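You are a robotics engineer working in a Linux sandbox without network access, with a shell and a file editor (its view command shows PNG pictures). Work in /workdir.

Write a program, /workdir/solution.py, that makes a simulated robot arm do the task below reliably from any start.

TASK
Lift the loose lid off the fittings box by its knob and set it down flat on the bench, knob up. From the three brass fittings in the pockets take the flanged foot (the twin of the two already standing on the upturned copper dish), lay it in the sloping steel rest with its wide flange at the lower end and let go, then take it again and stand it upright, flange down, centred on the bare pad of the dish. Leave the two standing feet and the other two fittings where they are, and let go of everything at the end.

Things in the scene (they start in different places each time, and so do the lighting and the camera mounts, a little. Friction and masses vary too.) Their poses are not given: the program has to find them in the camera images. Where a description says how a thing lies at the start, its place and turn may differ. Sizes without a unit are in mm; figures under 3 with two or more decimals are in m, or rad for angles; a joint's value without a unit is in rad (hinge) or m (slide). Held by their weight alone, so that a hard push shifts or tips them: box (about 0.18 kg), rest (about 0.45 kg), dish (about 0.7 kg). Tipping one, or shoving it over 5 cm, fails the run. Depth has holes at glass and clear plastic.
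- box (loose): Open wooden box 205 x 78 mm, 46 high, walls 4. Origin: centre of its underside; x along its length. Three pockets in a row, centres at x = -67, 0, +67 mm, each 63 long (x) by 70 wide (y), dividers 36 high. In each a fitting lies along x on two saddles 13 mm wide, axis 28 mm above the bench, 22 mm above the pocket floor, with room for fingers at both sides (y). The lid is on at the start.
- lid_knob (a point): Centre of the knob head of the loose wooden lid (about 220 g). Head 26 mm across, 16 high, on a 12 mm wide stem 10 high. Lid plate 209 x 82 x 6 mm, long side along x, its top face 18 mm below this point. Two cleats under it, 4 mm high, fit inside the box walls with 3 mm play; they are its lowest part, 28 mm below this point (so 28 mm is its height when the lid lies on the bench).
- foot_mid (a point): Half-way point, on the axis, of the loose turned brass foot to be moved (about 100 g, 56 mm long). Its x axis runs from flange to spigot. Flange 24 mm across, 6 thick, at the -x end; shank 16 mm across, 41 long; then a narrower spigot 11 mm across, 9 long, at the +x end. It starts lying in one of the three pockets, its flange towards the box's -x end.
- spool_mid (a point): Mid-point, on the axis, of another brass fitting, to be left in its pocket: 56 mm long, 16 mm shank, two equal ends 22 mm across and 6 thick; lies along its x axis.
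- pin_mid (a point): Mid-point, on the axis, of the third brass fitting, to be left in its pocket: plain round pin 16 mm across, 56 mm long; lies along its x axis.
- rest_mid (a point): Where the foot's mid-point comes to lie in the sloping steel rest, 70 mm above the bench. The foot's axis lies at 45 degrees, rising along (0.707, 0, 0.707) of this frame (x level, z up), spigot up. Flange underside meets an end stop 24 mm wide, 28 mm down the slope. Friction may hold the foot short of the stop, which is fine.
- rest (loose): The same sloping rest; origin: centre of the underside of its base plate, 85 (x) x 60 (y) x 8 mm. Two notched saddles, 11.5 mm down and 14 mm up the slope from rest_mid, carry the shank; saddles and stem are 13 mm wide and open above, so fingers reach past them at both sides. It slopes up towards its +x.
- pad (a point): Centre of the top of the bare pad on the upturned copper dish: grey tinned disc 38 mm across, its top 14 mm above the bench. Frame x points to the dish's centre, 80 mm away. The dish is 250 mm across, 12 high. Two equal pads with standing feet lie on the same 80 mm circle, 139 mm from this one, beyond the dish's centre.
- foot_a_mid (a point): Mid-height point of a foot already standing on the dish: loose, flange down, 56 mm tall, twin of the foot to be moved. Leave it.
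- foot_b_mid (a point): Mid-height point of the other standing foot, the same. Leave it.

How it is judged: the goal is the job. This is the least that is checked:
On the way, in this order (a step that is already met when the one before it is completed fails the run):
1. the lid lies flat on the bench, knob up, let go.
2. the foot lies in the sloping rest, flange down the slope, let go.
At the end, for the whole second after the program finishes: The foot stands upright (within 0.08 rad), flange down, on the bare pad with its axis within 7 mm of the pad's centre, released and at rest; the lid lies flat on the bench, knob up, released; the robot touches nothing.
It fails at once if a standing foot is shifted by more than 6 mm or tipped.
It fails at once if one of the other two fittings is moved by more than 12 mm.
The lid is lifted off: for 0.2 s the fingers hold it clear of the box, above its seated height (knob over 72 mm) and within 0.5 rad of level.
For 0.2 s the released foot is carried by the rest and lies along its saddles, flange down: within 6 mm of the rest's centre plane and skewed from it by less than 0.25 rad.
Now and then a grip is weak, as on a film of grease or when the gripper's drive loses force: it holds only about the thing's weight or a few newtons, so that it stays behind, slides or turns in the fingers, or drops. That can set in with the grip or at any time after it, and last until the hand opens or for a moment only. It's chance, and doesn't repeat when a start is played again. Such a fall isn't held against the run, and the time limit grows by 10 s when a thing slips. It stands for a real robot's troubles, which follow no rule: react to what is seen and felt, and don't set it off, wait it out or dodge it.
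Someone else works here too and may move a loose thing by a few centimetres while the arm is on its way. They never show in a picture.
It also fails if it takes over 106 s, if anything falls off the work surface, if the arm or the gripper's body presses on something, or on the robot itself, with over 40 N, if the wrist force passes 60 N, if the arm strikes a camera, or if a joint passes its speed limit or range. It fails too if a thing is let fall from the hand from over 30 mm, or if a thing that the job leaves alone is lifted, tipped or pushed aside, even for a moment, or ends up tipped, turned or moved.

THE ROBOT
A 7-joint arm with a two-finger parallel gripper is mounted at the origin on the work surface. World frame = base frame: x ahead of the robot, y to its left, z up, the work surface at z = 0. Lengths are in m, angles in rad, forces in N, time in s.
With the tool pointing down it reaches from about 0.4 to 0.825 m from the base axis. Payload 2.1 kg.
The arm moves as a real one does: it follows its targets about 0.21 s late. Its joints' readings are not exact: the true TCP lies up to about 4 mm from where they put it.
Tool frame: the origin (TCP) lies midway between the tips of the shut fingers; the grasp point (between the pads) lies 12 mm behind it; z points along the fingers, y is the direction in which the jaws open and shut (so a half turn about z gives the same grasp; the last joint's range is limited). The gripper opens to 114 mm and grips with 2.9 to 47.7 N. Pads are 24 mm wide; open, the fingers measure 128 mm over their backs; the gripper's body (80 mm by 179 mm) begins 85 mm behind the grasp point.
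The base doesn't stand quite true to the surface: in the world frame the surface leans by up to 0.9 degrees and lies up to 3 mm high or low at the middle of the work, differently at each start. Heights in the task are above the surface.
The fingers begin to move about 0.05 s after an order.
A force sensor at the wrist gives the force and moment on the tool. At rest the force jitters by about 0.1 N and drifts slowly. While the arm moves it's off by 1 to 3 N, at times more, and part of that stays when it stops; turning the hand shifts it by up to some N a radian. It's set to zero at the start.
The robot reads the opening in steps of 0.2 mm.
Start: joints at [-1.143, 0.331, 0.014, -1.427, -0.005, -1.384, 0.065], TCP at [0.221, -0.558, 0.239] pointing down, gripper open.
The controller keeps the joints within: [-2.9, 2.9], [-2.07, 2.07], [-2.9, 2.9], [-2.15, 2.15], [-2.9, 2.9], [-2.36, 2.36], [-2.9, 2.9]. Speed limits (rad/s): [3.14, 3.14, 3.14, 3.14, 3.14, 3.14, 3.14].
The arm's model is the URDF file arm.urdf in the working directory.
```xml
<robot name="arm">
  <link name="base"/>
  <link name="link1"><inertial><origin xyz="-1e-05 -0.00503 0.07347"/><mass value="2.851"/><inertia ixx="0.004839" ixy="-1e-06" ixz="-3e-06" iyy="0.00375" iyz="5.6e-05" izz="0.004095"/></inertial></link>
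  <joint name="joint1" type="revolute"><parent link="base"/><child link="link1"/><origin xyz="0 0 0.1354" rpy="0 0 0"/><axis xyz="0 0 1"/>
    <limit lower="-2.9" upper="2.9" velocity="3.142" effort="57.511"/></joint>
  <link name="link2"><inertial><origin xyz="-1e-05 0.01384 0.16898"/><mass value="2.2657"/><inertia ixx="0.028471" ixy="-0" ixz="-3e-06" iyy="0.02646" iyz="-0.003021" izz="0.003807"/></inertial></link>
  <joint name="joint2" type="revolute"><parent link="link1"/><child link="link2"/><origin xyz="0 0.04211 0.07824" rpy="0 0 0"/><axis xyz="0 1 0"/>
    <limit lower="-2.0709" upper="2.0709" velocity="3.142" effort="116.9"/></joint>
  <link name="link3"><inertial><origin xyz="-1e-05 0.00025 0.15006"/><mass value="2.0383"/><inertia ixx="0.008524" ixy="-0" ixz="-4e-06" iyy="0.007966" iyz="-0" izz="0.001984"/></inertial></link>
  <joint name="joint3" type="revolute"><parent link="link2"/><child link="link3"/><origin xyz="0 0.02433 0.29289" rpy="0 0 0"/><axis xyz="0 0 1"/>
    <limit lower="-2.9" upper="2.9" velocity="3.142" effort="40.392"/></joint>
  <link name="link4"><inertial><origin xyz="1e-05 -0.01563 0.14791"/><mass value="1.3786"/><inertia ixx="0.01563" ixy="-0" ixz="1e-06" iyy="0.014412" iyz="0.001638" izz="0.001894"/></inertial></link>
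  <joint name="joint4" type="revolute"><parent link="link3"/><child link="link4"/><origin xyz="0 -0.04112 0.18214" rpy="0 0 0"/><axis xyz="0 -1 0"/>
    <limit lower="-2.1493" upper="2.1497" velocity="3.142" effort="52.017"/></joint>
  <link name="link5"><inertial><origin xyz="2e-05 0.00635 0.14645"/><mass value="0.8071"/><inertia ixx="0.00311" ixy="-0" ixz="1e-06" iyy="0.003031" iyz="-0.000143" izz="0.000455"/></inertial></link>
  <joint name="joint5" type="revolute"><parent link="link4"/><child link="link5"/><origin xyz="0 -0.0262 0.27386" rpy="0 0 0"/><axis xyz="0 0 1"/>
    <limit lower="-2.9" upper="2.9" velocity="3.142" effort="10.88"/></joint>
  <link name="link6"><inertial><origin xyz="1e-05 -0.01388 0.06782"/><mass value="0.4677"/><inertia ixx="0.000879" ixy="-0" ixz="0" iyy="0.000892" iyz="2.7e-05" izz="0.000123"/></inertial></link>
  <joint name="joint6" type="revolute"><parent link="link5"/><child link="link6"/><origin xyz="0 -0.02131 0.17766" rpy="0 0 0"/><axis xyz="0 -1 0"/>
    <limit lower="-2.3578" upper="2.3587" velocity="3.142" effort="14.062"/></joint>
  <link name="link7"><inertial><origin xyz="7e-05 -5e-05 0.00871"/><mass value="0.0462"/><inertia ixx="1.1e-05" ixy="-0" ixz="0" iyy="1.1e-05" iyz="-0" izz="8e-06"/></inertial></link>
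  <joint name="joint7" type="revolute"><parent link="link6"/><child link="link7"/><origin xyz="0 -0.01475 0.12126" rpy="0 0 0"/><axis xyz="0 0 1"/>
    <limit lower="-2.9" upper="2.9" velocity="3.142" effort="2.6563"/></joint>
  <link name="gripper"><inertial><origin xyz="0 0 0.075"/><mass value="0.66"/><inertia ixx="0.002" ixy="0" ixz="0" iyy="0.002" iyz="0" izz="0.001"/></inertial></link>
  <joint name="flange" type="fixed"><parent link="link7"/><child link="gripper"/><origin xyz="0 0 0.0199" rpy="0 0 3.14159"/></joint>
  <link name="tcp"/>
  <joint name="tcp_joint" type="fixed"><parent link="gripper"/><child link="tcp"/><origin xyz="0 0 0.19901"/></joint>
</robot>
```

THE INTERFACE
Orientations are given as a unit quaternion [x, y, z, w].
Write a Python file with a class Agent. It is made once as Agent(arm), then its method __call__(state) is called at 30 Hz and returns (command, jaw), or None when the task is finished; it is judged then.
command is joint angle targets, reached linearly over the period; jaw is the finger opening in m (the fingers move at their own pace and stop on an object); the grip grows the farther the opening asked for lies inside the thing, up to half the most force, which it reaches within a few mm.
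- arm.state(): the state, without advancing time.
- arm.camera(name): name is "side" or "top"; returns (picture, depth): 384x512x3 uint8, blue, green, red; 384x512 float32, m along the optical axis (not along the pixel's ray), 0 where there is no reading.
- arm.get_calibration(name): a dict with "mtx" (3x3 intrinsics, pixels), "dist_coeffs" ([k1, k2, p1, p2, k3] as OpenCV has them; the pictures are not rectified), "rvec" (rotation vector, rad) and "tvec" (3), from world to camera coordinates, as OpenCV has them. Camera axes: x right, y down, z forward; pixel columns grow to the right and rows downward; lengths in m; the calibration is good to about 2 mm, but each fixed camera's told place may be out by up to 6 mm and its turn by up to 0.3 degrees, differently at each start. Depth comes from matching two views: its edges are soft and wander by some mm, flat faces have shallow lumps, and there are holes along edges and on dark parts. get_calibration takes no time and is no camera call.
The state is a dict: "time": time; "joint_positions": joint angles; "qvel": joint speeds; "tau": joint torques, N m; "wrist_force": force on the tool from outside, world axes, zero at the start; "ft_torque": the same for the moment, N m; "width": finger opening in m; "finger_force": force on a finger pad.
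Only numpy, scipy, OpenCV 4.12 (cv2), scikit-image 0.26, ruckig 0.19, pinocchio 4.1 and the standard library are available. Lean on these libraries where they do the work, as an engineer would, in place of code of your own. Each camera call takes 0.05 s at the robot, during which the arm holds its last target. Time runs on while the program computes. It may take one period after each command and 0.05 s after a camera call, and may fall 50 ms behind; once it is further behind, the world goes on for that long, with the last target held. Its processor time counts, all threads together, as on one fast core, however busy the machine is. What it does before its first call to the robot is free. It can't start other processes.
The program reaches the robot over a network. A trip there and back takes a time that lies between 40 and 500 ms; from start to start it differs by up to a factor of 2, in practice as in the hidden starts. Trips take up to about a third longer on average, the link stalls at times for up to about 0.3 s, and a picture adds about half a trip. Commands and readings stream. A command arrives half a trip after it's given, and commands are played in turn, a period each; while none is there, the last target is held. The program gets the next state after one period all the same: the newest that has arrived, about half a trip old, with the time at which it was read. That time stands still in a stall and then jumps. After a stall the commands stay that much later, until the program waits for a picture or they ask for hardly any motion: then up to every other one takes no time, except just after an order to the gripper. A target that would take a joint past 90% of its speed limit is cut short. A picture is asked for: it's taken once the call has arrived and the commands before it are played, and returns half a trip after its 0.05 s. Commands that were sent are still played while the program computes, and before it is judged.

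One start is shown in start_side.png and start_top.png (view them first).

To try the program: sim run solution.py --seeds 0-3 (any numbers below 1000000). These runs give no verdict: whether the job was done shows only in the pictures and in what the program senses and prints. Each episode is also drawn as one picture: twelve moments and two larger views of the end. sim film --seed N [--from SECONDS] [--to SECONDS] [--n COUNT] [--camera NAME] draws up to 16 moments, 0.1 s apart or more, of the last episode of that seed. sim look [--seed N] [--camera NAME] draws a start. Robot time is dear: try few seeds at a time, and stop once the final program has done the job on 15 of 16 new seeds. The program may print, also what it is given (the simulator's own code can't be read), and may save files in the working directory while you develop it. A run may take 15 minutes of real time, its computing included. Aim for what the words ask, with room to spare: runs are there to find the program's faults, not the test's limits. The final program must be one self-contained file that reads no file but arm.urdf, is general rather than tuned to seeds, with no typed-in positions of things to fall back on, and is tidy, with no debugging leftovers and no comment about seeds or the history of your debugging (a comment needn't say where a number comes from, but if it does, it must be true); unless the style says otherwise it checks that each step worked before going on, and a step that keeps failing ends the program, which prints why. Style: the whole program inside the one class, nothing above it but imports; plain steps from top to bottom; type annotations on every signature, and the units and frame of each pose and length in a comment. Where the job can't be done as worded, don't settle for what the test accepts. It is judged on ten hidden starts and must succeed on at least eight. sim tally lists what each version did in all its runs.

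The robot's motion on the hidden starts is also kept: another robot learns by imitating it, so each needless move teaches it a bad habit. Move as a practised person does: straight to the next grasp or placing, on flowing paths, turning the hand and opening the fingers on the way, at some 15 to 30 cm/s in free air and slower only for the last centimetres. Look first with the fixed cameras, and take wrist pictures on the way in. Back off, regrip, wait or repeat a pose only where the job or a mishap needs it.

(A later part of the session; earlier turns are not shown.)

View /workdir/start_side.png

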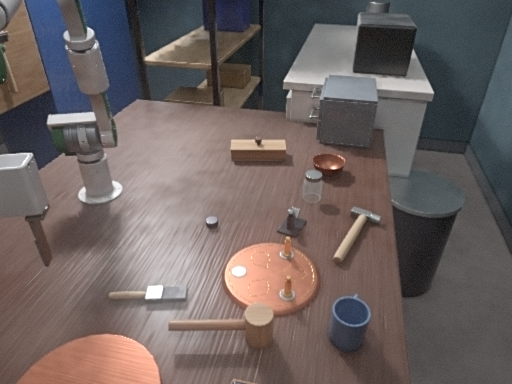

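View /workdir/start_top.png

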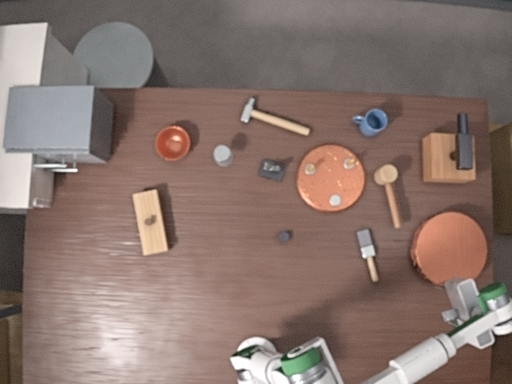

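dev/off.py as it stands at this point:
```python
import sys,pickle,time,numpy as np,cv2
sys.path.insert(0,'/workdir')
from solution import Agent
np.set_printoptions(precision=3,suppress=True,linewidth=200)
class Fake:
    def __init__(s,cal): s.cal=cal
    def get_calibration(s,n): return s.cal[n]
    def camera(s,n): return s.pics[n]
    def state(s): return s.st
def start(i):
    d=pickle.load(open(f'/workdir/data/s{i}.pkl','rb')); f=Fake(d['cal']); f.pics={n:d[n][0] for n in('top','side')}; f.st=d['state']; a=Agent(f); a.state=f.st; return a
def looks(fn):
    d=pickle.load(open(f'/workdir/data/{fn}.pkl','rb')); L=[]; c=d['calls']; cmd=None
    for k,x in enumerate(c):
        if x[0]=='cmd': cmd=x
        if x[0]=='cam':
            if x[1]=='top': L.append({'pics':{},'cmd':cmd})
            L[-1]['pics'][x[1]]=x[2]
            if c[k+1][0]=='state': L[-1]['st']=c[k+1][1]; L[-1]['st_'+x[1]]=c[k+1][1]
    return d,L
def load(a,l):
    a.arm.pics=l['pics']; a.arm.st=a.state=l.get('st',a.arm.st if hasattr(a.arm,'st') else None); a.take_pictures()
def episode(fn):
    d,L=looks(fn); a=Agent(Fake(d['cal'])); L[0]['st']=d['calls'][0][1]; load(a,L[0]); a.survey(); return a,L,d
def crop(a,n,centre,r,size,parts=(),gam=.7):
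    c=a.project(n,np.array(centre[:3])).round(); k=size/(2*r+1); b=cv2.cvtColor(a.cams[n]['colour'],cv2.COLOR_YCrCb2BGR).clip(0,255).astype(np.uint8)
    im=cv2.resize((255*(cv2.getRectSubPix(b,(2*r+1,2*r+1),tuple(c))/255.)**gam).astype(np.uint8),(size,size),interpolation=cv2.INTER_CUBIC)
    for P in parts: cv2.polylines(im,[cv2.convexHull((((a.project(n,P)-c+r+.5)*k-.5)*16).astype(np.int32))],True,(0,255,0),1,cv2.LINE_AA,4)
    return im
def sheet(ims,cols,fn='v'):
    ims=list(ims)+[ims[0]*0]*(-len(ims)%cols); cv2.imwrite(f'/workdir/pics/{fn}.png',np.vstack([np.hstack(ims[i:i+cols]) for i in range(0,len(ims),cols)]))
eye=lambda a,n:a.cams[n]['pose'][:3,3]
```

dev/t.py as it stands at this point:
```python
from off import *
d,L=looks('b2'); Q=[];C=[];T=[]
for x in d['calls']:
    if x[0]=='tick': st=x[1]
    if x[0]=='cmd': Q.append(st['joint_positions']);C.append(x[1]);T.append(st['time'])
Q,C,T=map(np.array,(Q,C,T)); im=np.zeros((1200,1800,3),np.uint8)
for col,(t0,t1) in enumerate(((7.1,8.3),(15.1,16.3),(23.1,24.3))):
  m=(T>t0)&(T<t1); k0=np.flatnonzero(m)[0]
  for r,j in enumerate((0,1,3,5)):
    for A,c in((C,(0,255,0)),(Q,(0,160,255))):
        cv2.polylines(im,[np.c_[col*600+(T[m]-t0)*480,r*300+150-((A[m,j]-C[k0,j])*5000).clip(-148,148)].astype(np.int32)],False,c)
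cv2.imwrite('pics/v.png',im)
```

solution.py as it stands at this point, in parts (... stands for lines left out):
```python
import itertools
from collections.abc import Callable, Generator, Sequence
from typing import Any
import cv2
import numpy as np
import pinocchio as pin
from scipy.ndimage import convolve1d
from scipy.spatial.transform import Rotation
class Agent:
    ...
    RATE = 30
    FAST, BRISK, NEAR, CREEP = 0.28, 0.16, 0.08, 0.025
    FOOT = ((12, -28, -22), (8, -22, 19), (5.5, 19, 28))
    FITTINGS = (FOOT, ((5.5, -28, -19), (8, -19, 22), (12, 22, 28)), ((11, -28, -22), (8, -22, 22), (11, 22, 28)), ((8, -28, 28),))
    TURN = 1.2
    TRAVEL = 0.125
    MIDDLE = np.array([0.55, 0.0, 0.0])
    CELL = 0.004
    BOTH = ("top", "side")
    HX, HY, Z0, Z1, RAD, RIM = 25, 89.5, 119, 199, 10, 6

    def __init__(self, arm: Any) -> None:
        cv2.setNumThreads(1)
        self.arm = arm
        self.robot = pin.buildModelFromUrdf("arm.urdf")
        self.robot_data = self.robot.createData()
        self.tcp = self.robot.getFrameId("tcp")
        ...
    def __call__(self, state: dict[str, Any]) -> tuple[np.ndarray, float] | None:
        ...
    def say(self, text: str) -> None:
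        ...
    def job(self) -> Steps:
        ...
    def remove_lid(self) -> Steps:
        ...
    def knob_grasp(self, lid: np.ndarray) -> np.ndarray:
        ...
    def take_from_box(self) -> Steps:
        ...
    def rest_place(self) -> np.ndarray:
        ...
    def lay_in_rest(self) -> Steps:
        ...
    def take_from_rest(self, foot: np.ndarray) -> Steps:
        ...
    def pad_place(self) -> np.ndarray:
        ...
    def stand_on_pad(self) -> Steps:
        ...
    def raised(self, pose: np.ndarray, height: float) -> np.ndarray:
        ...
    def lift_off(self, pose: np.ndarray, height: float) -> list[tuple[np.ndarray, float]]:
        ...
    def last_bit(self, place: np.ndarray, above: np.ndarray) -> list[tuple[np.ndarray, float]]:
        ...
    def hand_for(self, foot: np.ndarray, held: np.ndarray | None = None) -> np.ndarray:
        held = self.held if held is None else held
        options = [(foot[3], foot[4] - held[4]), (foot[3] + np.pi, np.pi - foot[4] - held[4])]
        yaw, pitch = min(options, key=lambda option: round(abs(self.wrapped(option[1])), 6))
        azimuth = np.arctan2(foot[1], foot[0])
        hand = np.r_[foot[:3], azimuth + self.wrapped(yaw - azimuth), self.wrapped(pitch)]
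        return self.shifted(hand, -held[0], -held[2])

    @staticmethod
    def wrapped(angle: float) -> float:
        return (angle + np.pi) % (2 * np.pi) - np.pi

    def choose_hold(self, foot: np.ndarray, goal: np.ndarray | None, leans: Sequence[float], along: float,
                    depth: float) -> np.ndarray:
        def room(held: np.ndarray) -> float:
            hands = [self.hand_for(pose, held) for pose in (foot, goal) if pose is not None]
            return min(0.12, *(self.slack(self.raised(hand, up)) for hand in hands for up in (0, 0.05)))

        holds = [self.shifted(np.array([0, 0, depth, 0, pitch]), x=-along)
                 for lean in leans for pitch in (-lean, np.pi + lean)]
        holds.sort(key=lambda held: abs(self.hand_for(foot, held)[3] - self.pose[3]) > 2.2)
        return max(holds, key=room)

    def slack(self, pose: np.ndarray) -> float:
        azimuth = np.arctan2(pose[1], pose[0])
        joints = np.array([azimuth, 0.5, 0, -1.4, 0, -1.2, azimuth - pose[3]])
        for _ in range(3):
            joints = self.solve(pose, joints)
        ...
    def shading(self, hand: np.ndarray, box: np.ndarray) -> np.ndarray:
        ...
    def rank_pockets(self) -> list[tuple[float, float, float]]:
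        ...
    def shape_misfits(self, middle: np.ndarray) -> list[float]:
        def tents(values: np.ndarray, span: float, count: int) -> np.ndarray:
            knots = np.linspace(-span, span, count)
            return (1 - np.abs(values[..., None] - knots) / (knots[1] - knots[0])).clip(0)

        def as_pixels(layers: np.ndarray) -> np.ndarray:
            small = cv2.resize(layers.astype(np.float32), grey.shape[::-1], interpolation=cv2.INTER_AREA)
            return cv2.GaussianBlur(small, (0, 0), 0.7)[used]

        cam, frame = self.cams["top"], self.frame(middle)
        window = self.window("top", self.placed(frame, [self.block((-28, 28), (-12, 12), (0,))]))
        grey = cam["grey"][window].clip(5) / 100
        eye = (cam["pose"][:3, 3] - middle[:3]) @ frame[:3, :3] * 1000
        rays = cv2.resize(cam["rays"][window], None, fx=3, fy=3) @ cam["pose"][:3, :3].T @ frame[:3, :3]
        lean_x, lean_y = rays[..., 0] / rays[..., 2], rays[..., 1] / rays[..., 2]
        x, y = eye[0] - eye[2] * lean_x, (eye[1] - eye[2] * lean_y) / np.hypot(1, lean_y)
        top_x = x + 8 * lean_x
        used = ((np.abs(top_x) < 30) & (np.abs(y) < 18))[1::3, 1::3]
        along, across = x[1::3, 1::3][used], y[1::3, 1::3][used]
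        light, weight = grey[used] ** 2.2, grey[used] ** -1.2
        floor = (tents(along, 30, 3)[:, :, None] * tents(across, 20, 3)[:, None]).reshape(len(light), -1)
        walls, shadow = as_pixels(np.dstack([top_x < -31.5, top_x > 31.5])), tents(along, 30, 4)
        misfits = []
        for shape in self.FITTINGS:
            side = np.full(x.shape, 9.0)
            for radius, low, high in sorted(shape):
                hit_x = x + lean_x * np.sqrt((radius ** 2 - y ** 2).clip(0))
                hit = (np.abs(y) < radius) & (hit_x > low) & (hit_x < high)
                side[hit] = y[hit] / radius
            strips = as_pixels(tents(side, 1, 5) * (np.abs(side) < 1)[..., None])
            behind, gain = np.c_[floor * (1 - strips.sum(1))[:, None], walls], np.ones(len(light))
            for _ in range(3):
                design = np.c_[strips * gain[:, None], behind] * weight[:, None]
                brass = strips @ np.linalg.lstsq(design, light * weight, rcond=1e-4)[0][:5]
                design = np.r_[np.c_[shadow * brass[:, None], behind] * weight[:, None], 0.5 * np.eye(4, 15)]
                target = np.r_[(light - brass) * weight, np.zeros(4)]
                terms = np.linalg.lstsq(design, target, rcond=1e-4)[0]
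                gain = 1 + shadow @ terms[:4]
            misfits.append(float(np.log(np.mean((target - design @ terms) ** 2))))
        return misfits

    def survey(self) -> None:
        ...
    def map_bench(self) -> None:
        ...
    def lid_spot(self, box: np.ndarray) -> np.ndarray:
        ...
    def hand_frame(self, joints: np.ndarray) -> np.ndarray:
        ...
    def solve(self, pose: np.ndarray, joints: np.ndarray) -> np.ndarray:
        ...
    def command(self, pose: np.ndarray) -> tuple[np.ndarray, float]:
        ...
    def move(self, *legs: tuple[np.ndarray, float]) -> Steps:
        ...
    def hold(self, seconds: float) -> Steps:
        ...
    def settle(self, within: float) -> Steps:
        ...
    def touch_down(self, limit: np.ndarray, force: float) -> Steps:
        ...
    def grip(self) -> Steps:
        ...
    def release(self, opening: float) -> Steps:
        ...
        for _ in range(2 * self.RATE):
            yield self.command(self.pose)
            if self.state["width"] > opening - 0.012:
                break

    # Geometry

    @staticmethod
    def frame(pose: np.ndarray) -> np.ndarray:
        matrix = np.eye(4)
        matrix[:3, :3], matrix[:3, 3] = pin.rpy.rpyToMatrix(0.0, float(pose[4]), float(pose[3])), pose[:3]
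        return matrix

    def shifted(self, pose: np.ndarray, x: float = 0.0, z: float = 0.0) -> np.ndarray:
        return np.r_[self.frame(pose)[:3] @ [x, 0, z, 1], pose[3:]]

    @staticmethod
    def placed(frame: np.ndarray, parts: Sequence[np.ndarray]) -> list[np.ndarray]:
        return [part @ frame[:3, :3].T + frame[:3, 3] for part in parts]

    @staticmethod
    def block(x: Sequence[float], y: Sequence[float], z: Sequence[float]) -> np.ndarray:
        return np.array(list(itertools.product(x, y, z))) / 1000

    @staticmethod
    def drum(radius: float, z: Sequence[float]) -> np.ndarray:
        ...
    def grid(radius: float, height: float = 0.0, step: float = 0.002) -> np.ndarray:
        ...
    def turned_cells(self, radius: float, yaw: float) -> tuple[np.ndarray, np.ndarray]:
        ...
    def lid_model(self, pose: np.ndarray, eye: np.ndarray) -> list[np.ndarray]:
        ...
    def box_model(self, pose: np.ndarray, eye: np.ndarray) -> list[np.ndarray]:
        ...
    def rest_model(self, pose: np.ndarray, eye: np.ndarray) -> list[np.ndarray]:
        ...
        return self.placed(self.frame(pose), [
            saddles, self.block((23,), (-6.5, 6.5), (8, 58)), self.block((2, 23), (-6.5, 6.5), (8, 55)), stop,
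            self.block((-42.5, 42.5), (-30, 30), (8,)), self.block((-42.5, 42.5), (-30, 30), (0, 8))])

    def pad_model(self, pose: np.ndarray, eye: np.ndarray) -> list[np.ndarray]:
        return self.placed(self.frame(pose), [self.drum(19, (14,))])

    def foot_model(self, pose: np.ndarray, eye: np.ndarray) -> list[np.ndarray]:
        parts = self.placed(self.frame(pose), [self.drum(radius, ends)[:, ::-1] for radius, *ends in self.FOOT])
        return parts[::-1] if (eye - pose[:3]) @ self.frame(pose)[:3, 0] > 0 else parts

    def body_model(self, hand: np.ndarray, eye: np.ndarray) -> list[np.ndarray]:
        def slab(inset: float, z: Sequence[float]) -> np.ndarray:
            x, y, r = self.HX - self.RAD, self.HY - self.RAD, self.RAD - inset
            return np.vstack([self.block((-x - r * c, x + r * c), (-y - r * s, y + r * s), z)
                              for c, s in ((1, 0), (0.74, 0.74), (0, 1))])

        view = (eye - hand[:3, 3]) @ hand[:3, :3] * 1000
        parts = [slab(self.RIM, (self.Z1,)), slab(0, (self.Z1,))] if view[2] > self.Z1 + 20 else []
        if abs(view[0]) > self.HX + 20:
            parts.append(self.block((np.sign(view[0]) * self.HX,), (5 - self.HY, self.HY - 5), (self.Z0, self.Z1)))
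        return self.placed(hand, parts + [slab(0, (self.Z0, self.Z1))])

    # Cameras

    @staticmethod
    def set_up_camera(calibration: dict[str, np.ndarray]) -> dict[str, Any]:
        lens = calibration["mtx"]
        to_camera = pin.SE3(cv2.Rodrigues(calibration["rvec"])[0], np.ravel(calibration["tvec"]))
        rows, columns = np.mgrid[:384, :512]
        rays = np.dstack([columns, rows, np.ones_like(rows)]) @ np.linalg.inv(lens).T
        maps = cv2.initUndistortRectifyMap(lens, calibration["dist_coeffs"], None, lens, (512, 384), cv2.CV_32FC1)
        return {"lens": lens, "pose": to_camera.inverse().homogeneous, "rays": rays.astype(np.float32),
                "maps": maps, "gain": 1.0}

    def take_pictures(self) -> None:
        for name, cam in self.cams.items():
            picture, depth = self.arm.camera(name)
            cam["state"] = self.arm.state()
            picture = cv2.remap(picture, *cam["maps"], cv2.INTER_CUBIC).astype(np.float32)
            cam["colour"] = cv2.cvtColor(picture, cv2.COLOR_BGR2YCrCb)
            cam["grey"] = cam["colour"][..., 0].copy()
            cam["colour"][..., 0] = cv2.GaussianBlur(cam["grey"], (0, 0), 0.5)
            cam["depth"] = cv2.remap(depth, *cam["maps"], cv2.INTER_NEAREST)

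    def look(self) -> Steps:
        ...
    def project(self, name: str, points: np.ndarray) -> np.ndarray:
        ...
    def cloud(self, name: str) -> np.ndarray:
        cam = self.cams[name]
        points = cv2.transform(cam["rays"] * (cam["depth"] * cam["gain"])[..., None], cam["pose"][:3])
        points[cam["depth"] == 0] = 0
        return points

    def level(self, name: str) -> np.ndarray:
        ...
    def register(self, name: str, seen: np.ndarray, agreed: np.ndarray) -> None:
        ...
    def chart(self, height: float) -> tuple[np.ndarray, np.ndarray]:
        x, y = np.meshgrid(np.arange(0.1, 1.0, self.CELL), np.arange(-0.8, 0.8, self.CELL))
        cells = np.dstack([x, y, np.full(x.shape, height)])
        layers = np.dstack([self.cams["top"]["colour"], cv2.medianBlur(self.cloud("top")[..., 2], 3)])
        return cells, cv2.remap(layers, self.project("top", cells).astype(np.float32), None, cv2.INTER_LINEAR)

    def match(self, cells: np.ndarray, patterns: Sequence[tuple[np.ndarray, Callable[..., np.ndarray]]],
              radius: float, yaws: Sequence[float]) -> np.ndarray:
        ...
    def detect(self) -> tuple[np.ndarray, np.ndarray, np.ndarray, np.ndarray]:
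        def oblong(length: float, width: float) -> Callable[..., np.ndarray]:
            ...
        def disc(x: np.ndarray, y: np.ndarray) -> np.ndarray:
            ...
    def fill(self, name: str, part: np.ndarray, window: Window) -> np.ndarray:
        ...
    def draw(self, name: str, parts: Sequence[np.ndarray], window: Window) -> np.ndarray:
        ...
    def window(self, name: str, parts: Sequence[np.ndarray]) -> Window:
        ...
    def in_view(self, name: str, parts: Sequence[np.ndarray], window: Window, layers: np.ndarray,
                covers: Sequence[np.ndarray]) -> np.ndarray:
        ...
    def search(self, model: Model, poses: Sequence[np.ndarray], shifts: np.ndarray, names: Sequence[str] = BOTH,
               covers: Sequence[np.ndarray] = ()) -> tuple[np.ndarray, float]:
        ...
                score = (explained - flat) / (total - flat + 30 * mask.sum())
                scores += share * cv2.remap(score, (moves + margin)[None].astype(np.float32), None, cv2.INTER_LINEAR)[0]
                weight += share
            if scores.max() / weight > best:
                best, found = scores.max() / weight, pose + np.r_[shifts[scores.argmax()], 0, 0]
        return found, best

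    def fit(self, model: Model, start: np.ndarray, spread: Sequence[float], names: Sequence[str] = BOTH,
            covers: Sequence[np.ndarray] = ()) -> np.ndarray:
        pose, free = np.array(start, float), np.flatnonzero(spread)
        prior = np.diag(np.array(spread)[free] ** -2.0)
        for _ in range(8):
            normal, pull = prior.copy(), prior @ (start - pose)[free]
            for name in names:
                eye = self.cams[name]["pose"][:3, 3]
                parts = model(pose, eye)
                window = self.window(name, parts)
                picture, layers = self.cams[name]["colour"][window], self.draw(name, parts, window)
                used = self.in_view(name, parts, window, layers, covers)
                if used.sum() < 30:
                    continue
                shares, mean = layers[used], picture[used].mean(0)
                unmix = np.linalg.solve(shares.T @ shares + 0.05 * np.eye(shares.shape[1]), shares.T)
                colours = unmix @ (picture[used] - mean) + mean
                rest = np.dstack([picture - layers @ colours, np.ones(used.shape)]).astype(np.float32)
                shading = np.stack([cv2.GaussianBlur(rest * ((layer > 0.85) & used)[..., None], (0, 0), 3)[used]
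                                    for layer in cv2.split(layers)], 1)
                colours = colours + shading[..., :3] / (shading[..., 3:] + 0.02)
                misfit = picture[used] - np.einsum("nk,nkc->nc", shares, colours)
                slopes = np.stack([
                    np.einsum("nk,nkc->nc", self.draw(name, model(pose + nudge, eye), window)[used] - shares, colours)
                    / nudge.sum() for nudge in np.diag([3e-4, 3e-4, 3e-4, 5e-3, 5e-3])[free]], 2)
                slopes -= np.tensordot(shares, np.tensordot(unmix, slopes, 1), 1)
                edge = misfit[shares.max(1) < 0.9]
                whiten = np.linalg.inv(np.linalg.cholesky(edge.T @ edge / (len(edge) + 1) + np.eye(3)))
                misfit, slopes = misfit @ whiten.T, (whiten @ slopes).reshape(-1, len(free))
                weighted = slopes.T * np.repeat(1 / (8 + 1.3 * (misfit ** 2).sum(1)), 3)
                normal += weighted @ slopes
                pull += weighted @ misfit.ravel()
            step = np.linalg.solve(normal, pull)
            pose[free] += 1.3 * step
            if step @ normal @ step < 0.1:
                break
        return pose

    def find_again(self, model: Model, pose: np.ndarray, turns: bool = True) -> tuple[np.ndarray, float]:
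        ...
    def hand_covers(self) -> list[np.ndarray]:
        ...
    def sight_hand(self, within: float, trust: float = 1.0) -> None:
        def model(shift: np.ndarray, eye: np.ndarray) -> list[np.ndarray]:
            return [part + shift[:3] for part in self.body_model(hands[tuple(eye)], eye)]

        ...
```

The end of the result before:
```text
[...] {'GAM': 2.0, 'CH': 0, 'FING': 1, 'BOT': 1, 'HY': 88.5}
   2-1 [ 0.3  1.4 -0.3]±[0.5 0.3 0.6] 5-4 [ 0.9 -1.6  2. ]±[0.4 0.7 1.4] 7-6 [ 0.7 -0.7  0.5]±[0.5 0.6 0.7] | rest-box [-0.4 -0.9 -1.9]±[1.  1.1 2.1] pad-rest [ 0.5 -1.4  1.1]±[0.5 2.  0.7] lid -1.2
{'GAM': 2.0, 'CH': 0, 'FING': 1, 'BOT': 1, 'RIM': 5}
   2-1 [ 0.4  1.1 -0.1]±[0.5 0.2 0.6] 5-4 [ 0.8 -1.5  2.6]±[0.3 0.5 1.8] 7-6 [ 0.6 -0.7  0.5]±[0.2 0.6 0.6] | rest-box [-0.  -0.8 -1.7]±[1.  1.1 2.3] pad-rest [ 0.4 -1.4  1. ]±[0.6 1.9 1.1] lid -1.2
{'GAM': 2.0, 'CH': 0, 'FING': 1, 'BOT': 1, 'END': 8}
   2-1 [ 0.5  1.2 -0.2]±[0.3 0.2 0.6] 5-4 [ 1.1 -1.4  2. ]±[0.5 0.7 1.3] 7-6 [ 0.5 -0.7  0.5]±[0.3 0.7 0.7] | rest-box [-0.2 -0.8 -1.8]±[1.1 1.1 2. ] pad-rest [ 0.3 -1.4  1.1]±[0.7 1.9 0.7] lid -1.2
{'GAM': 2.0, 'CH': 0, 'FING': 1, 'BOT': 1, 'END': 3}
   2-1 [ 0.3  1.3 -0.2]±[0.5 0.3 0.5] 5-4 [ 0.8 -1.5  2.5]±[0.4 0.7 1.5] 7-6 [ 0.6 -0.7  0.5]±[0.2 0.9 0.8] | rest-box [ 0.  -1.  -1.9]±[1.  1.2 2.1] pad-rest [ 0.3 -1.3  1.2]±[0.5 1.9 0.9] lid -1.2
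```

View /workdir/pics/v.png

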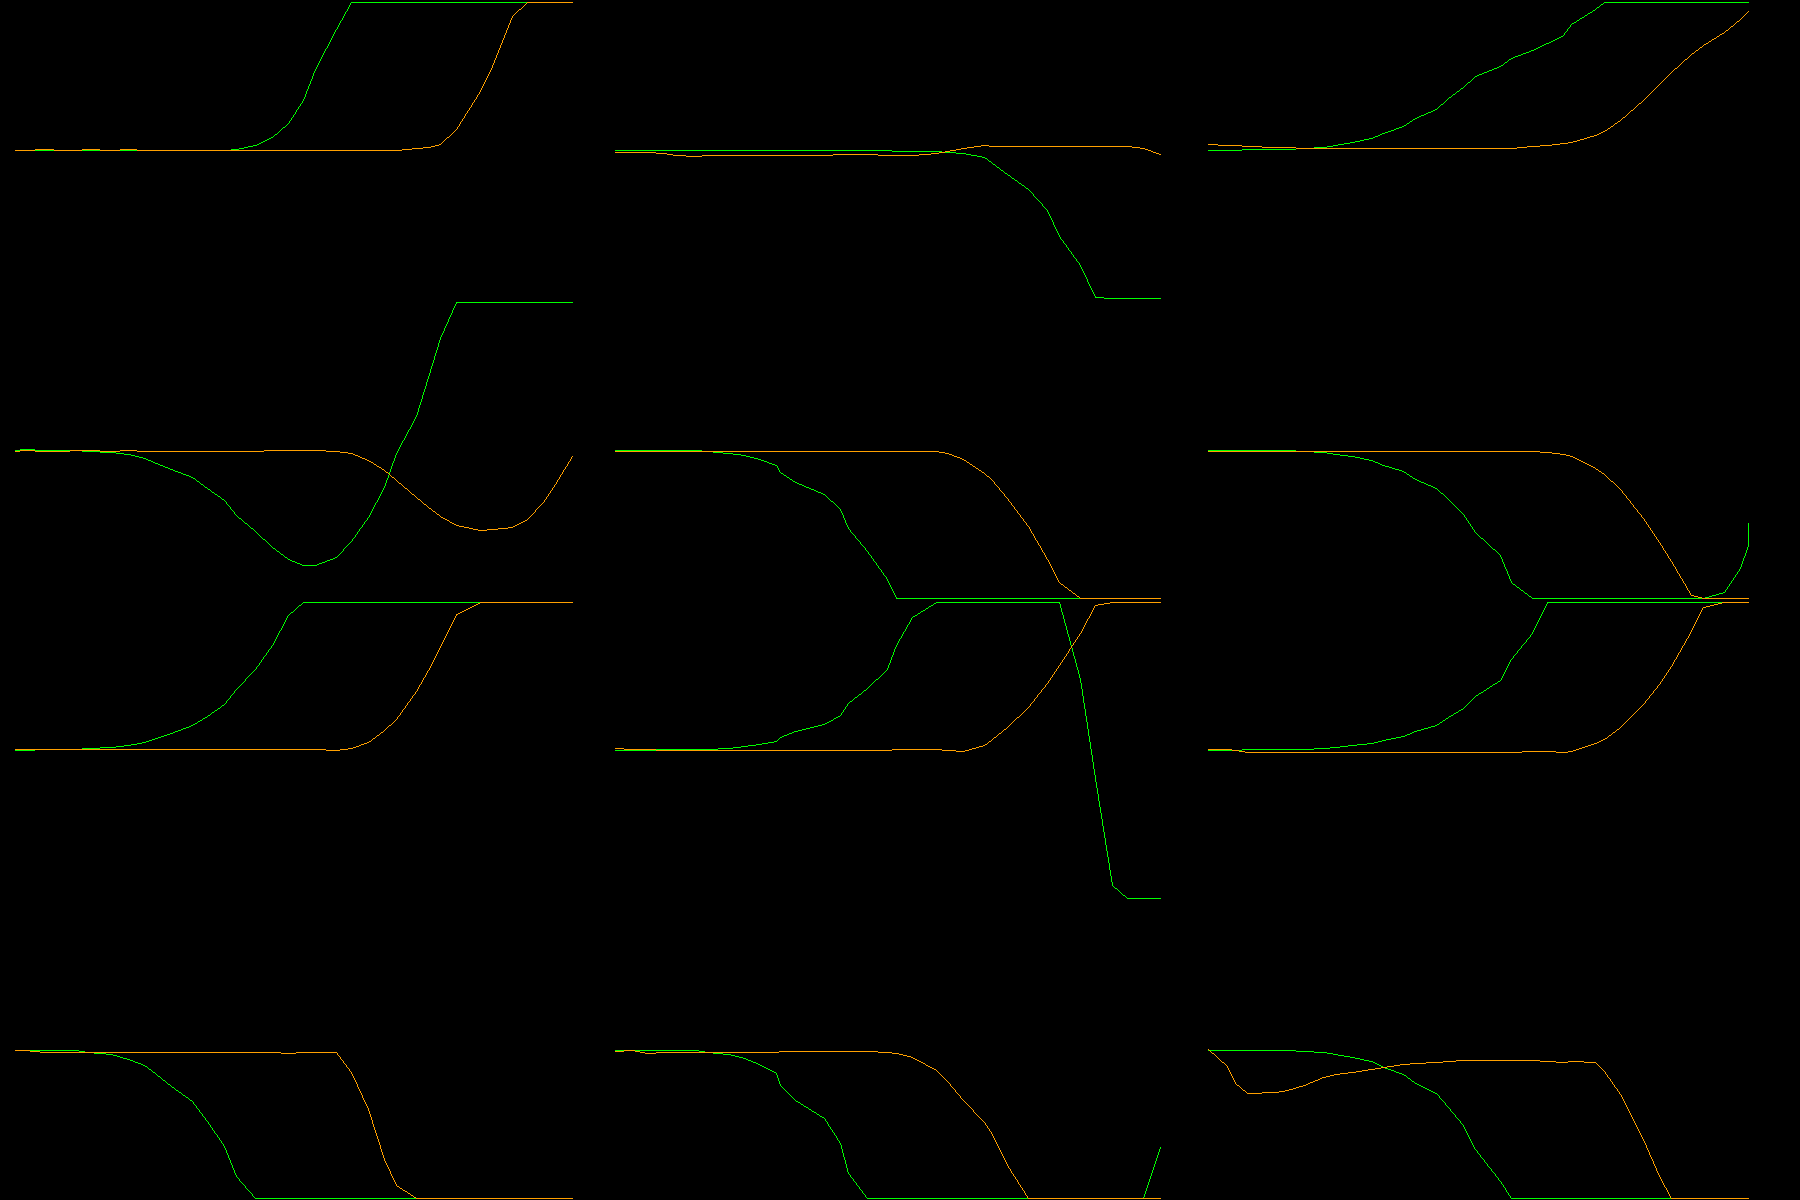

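```bash
cd /workdir; export OMP_NUM_THREADS=1; python - <<'E'
t=open('solution.py').read()
a=t.index("    def foot_model("); b=t.index("    # Cameras")
t=t[:a]+'''    def foot_model(self, pose: np.ndarray, eye: np.ndarray) -> list[np.ndarray]:
        frame = self.frame(pose)
        flange, shank, spigot = (self.drum(radius, ends)[:, ::-1] for radius, *ends in self.FOOT)
        if (eye - pose[:3]) @ frame[:3, 0] > 0:
            return self.placed(frame, [spigot, shank, flange[14:], flange])
        return self.placed(frame, [flange[:14], flange, shank, spigot])

    def finger_model(self, hand: np.ndarray, eye: np.ndarray) -> list[np.ndarray]:
        half, near = self.state["width"] * 500, np.copysign(1, (eye - hand[:3, 3]) @ hand[:3, 1])
        return self.placed(hand, [np.vstack([self.block((-12, 12), (side * (half + 1), side * (half + 7)), (0,)),
                                             self.block((-12, 12), (side * (half + 2), side * (half + 11)), (105,))])
                                  for side in (near, -near)])

    def hand_model(self, hand: np.ndarray, eye: np.ndarray) -> list[np.ndarray]:
        def slab(inset: float, z: Sequence[float]) -> np.ndarray:
            r = 10 - inset
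            return np.vstack([self.block((-15 - r * x, 15 + r * x), (-79.5 - r * y, 79.5 + r * y), z)
                              for x, y in ((1, 0), (0.74, 0.74), (0, 1))])

        view, half = (eye - hand[:3, 3]) @ hand[:3, :3] * 1000, self.state["width"] * 500
        parts = [slab(6, (199,)), slab(0, (199,))] if view[2] > 220 else [slab(1, (117,))] if view[2] < 97 else []
        if abs(view[0]) > 45:
            parts.append(self.block((np.sign(view[0]) * 25,), (-84.5, 84.5), (117, 199)))
        parts += [slab(0, (117, 199)), self.block((-20, 20), (-half - 32, half + 32), (103, 117))]
        return self.placed(hand, parts) + self.finger_model(hand, eye)

'''+t[b:]
t=t.replace("self.body_model(hands","self.hand_model(hands").replace("    HX, HY, Z0, Z1, RAD, RIM = 25, 89.5, 119, 199, 10, 6\n","")
a=t.index("            picture = cv2.remap(picture"); b=t.index("            cam[\"depth\"] =")
t=t[:a]+'''            picture = cv2.remap(picture, *cam["maps"], cv2.INTER_CUBIC).astype(np.float32)
            cam["plain"] = cv2.cvtColor(picture, cv2.COLOR_BGR2YCrCb)
            cam["colour"] = cv2.cvtColor(picture ** 2 / 255, cv2.COLOR_BGR2YCrCb)
            cam["colour"][..., 0] = cv2.GaussianBlur(cam["colour"][..., 0], (0, 0), 0.5)
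'''+t[b:]
t=t.replace('cam["grey"][window].clip','cam["plain"][window][..., 0].clip').replace('np.dstack([self.cams["top"]["colour"], cv2.median','np.dstack([self.cams["top"]["plain"], cv2.median')
a=t.index("                shares, mean = layers[used]"); b=t.index("                slopes = np.stack([")
t=t[:a]+'''                shares = layers[used]
                colours, misfit = self.paint(picture, layers, used)
'''+t[b:]
t=t.replace("slopes -= np.tensordot(shares, np.tensordot(unmix, slopes, 1), 1)","slopes -= np.tensordot(shares, np.tensordot(self.unmix(shares), slopes, 1), 1)")
t=t.replace("    def fit(self",'''    @staticmethod
    def unmix(shares: np.ndarray) -> np.ndarray:
        return np.linalg.solve(shares.T @ shares + 0.05 * np.eye(shares.shape[1]), shares.T)

    def paint(self, picture: np.ndarray, layers: np.ndarray, used: np.ndarray) -> tuple[np.ndarray, np.ndarray]:
        mean = picture[used].mean(0)
        colours = self.unmix(layers[used]) @ (picture[used] - mean) + mean
        left = np.dstack([picture - layers @ colours, np.ones(used.shape)]).astype(np.float32)
        shading = np.stack([cv2.GaussianBlur(left * ((layer > 0.85) & used)[..., None], (0, 0), 3)[used]
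                            for layer in cv2.split(layers)], 1)
        colours = colours + shading[..., :3] / (shading[..., 3:] + 0.02)
        return colours, picture[used] - np.einsum("nk,nkc->nc", layers[used], colours)

    def fit(self''',1)
open('solution.py','w').write(t)
t=open('dev/off.py').read()
t=t.replace("a.cams[n]['colour'],cv2.COLOR","a.cams[n]['plain'],cv2.COLOR")
t+='''
def at(a,L,k,kb=None):
    load(a,L[k]); a.base=L[k if kb is None else kb]['cmd'][4].copy()
    for n in a.BOTH: a.cams[n]['state']=L[k]['st_'+n]
'''
open('dev/off.py','w').write(t)
E
cat > dev/t.py <<'E'
from off import *
ims=[]
for i in range(4):
    a,L,d=episode(f'b{i}')
    for k in (4,5,6,7):
        at(a,L,k); c=L[k]['cmd'][3] if k<7 else a.pad+[0,0,.04,0,0]
        for n in a.BOTH:
            p=a.cams[n]['plain']; y=-p[...,2]-.75*p[...,1]; u=a.project(n,c[:3]).round(); r=20 if n=='top' or k<6 else 28
            ims.append(cv2.resize(cv2.applyColorMap((cv2.getRectSubPix(y,(2*r+1,2*r+1),tuple(u))*12+70).clip(0,255).astype(np.uint8),cv2.COLORMAP_TURBO),(240,240),interpolation=cv2.INTER_NEAREST))
    p=a.cams['top']['plain']; y=-p[...,2]-.75*p[...,1]
    if i==0: full=[]
    full.append(cv2.resize(cv2.applyColorMap((y[70:330,80:440]*12+70).clip(0,255).astype(np.uint8),cv2.COLORMAP_TURBO),(480,347)))
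cv2.imwrite('pics/v.png',np.vstack([np.hstack(ims[j:j+8]) for j in range(0,32,8)]+[np.hstack(full)]))
E
python dev/t.py
```

View /workdir/pics/v.png

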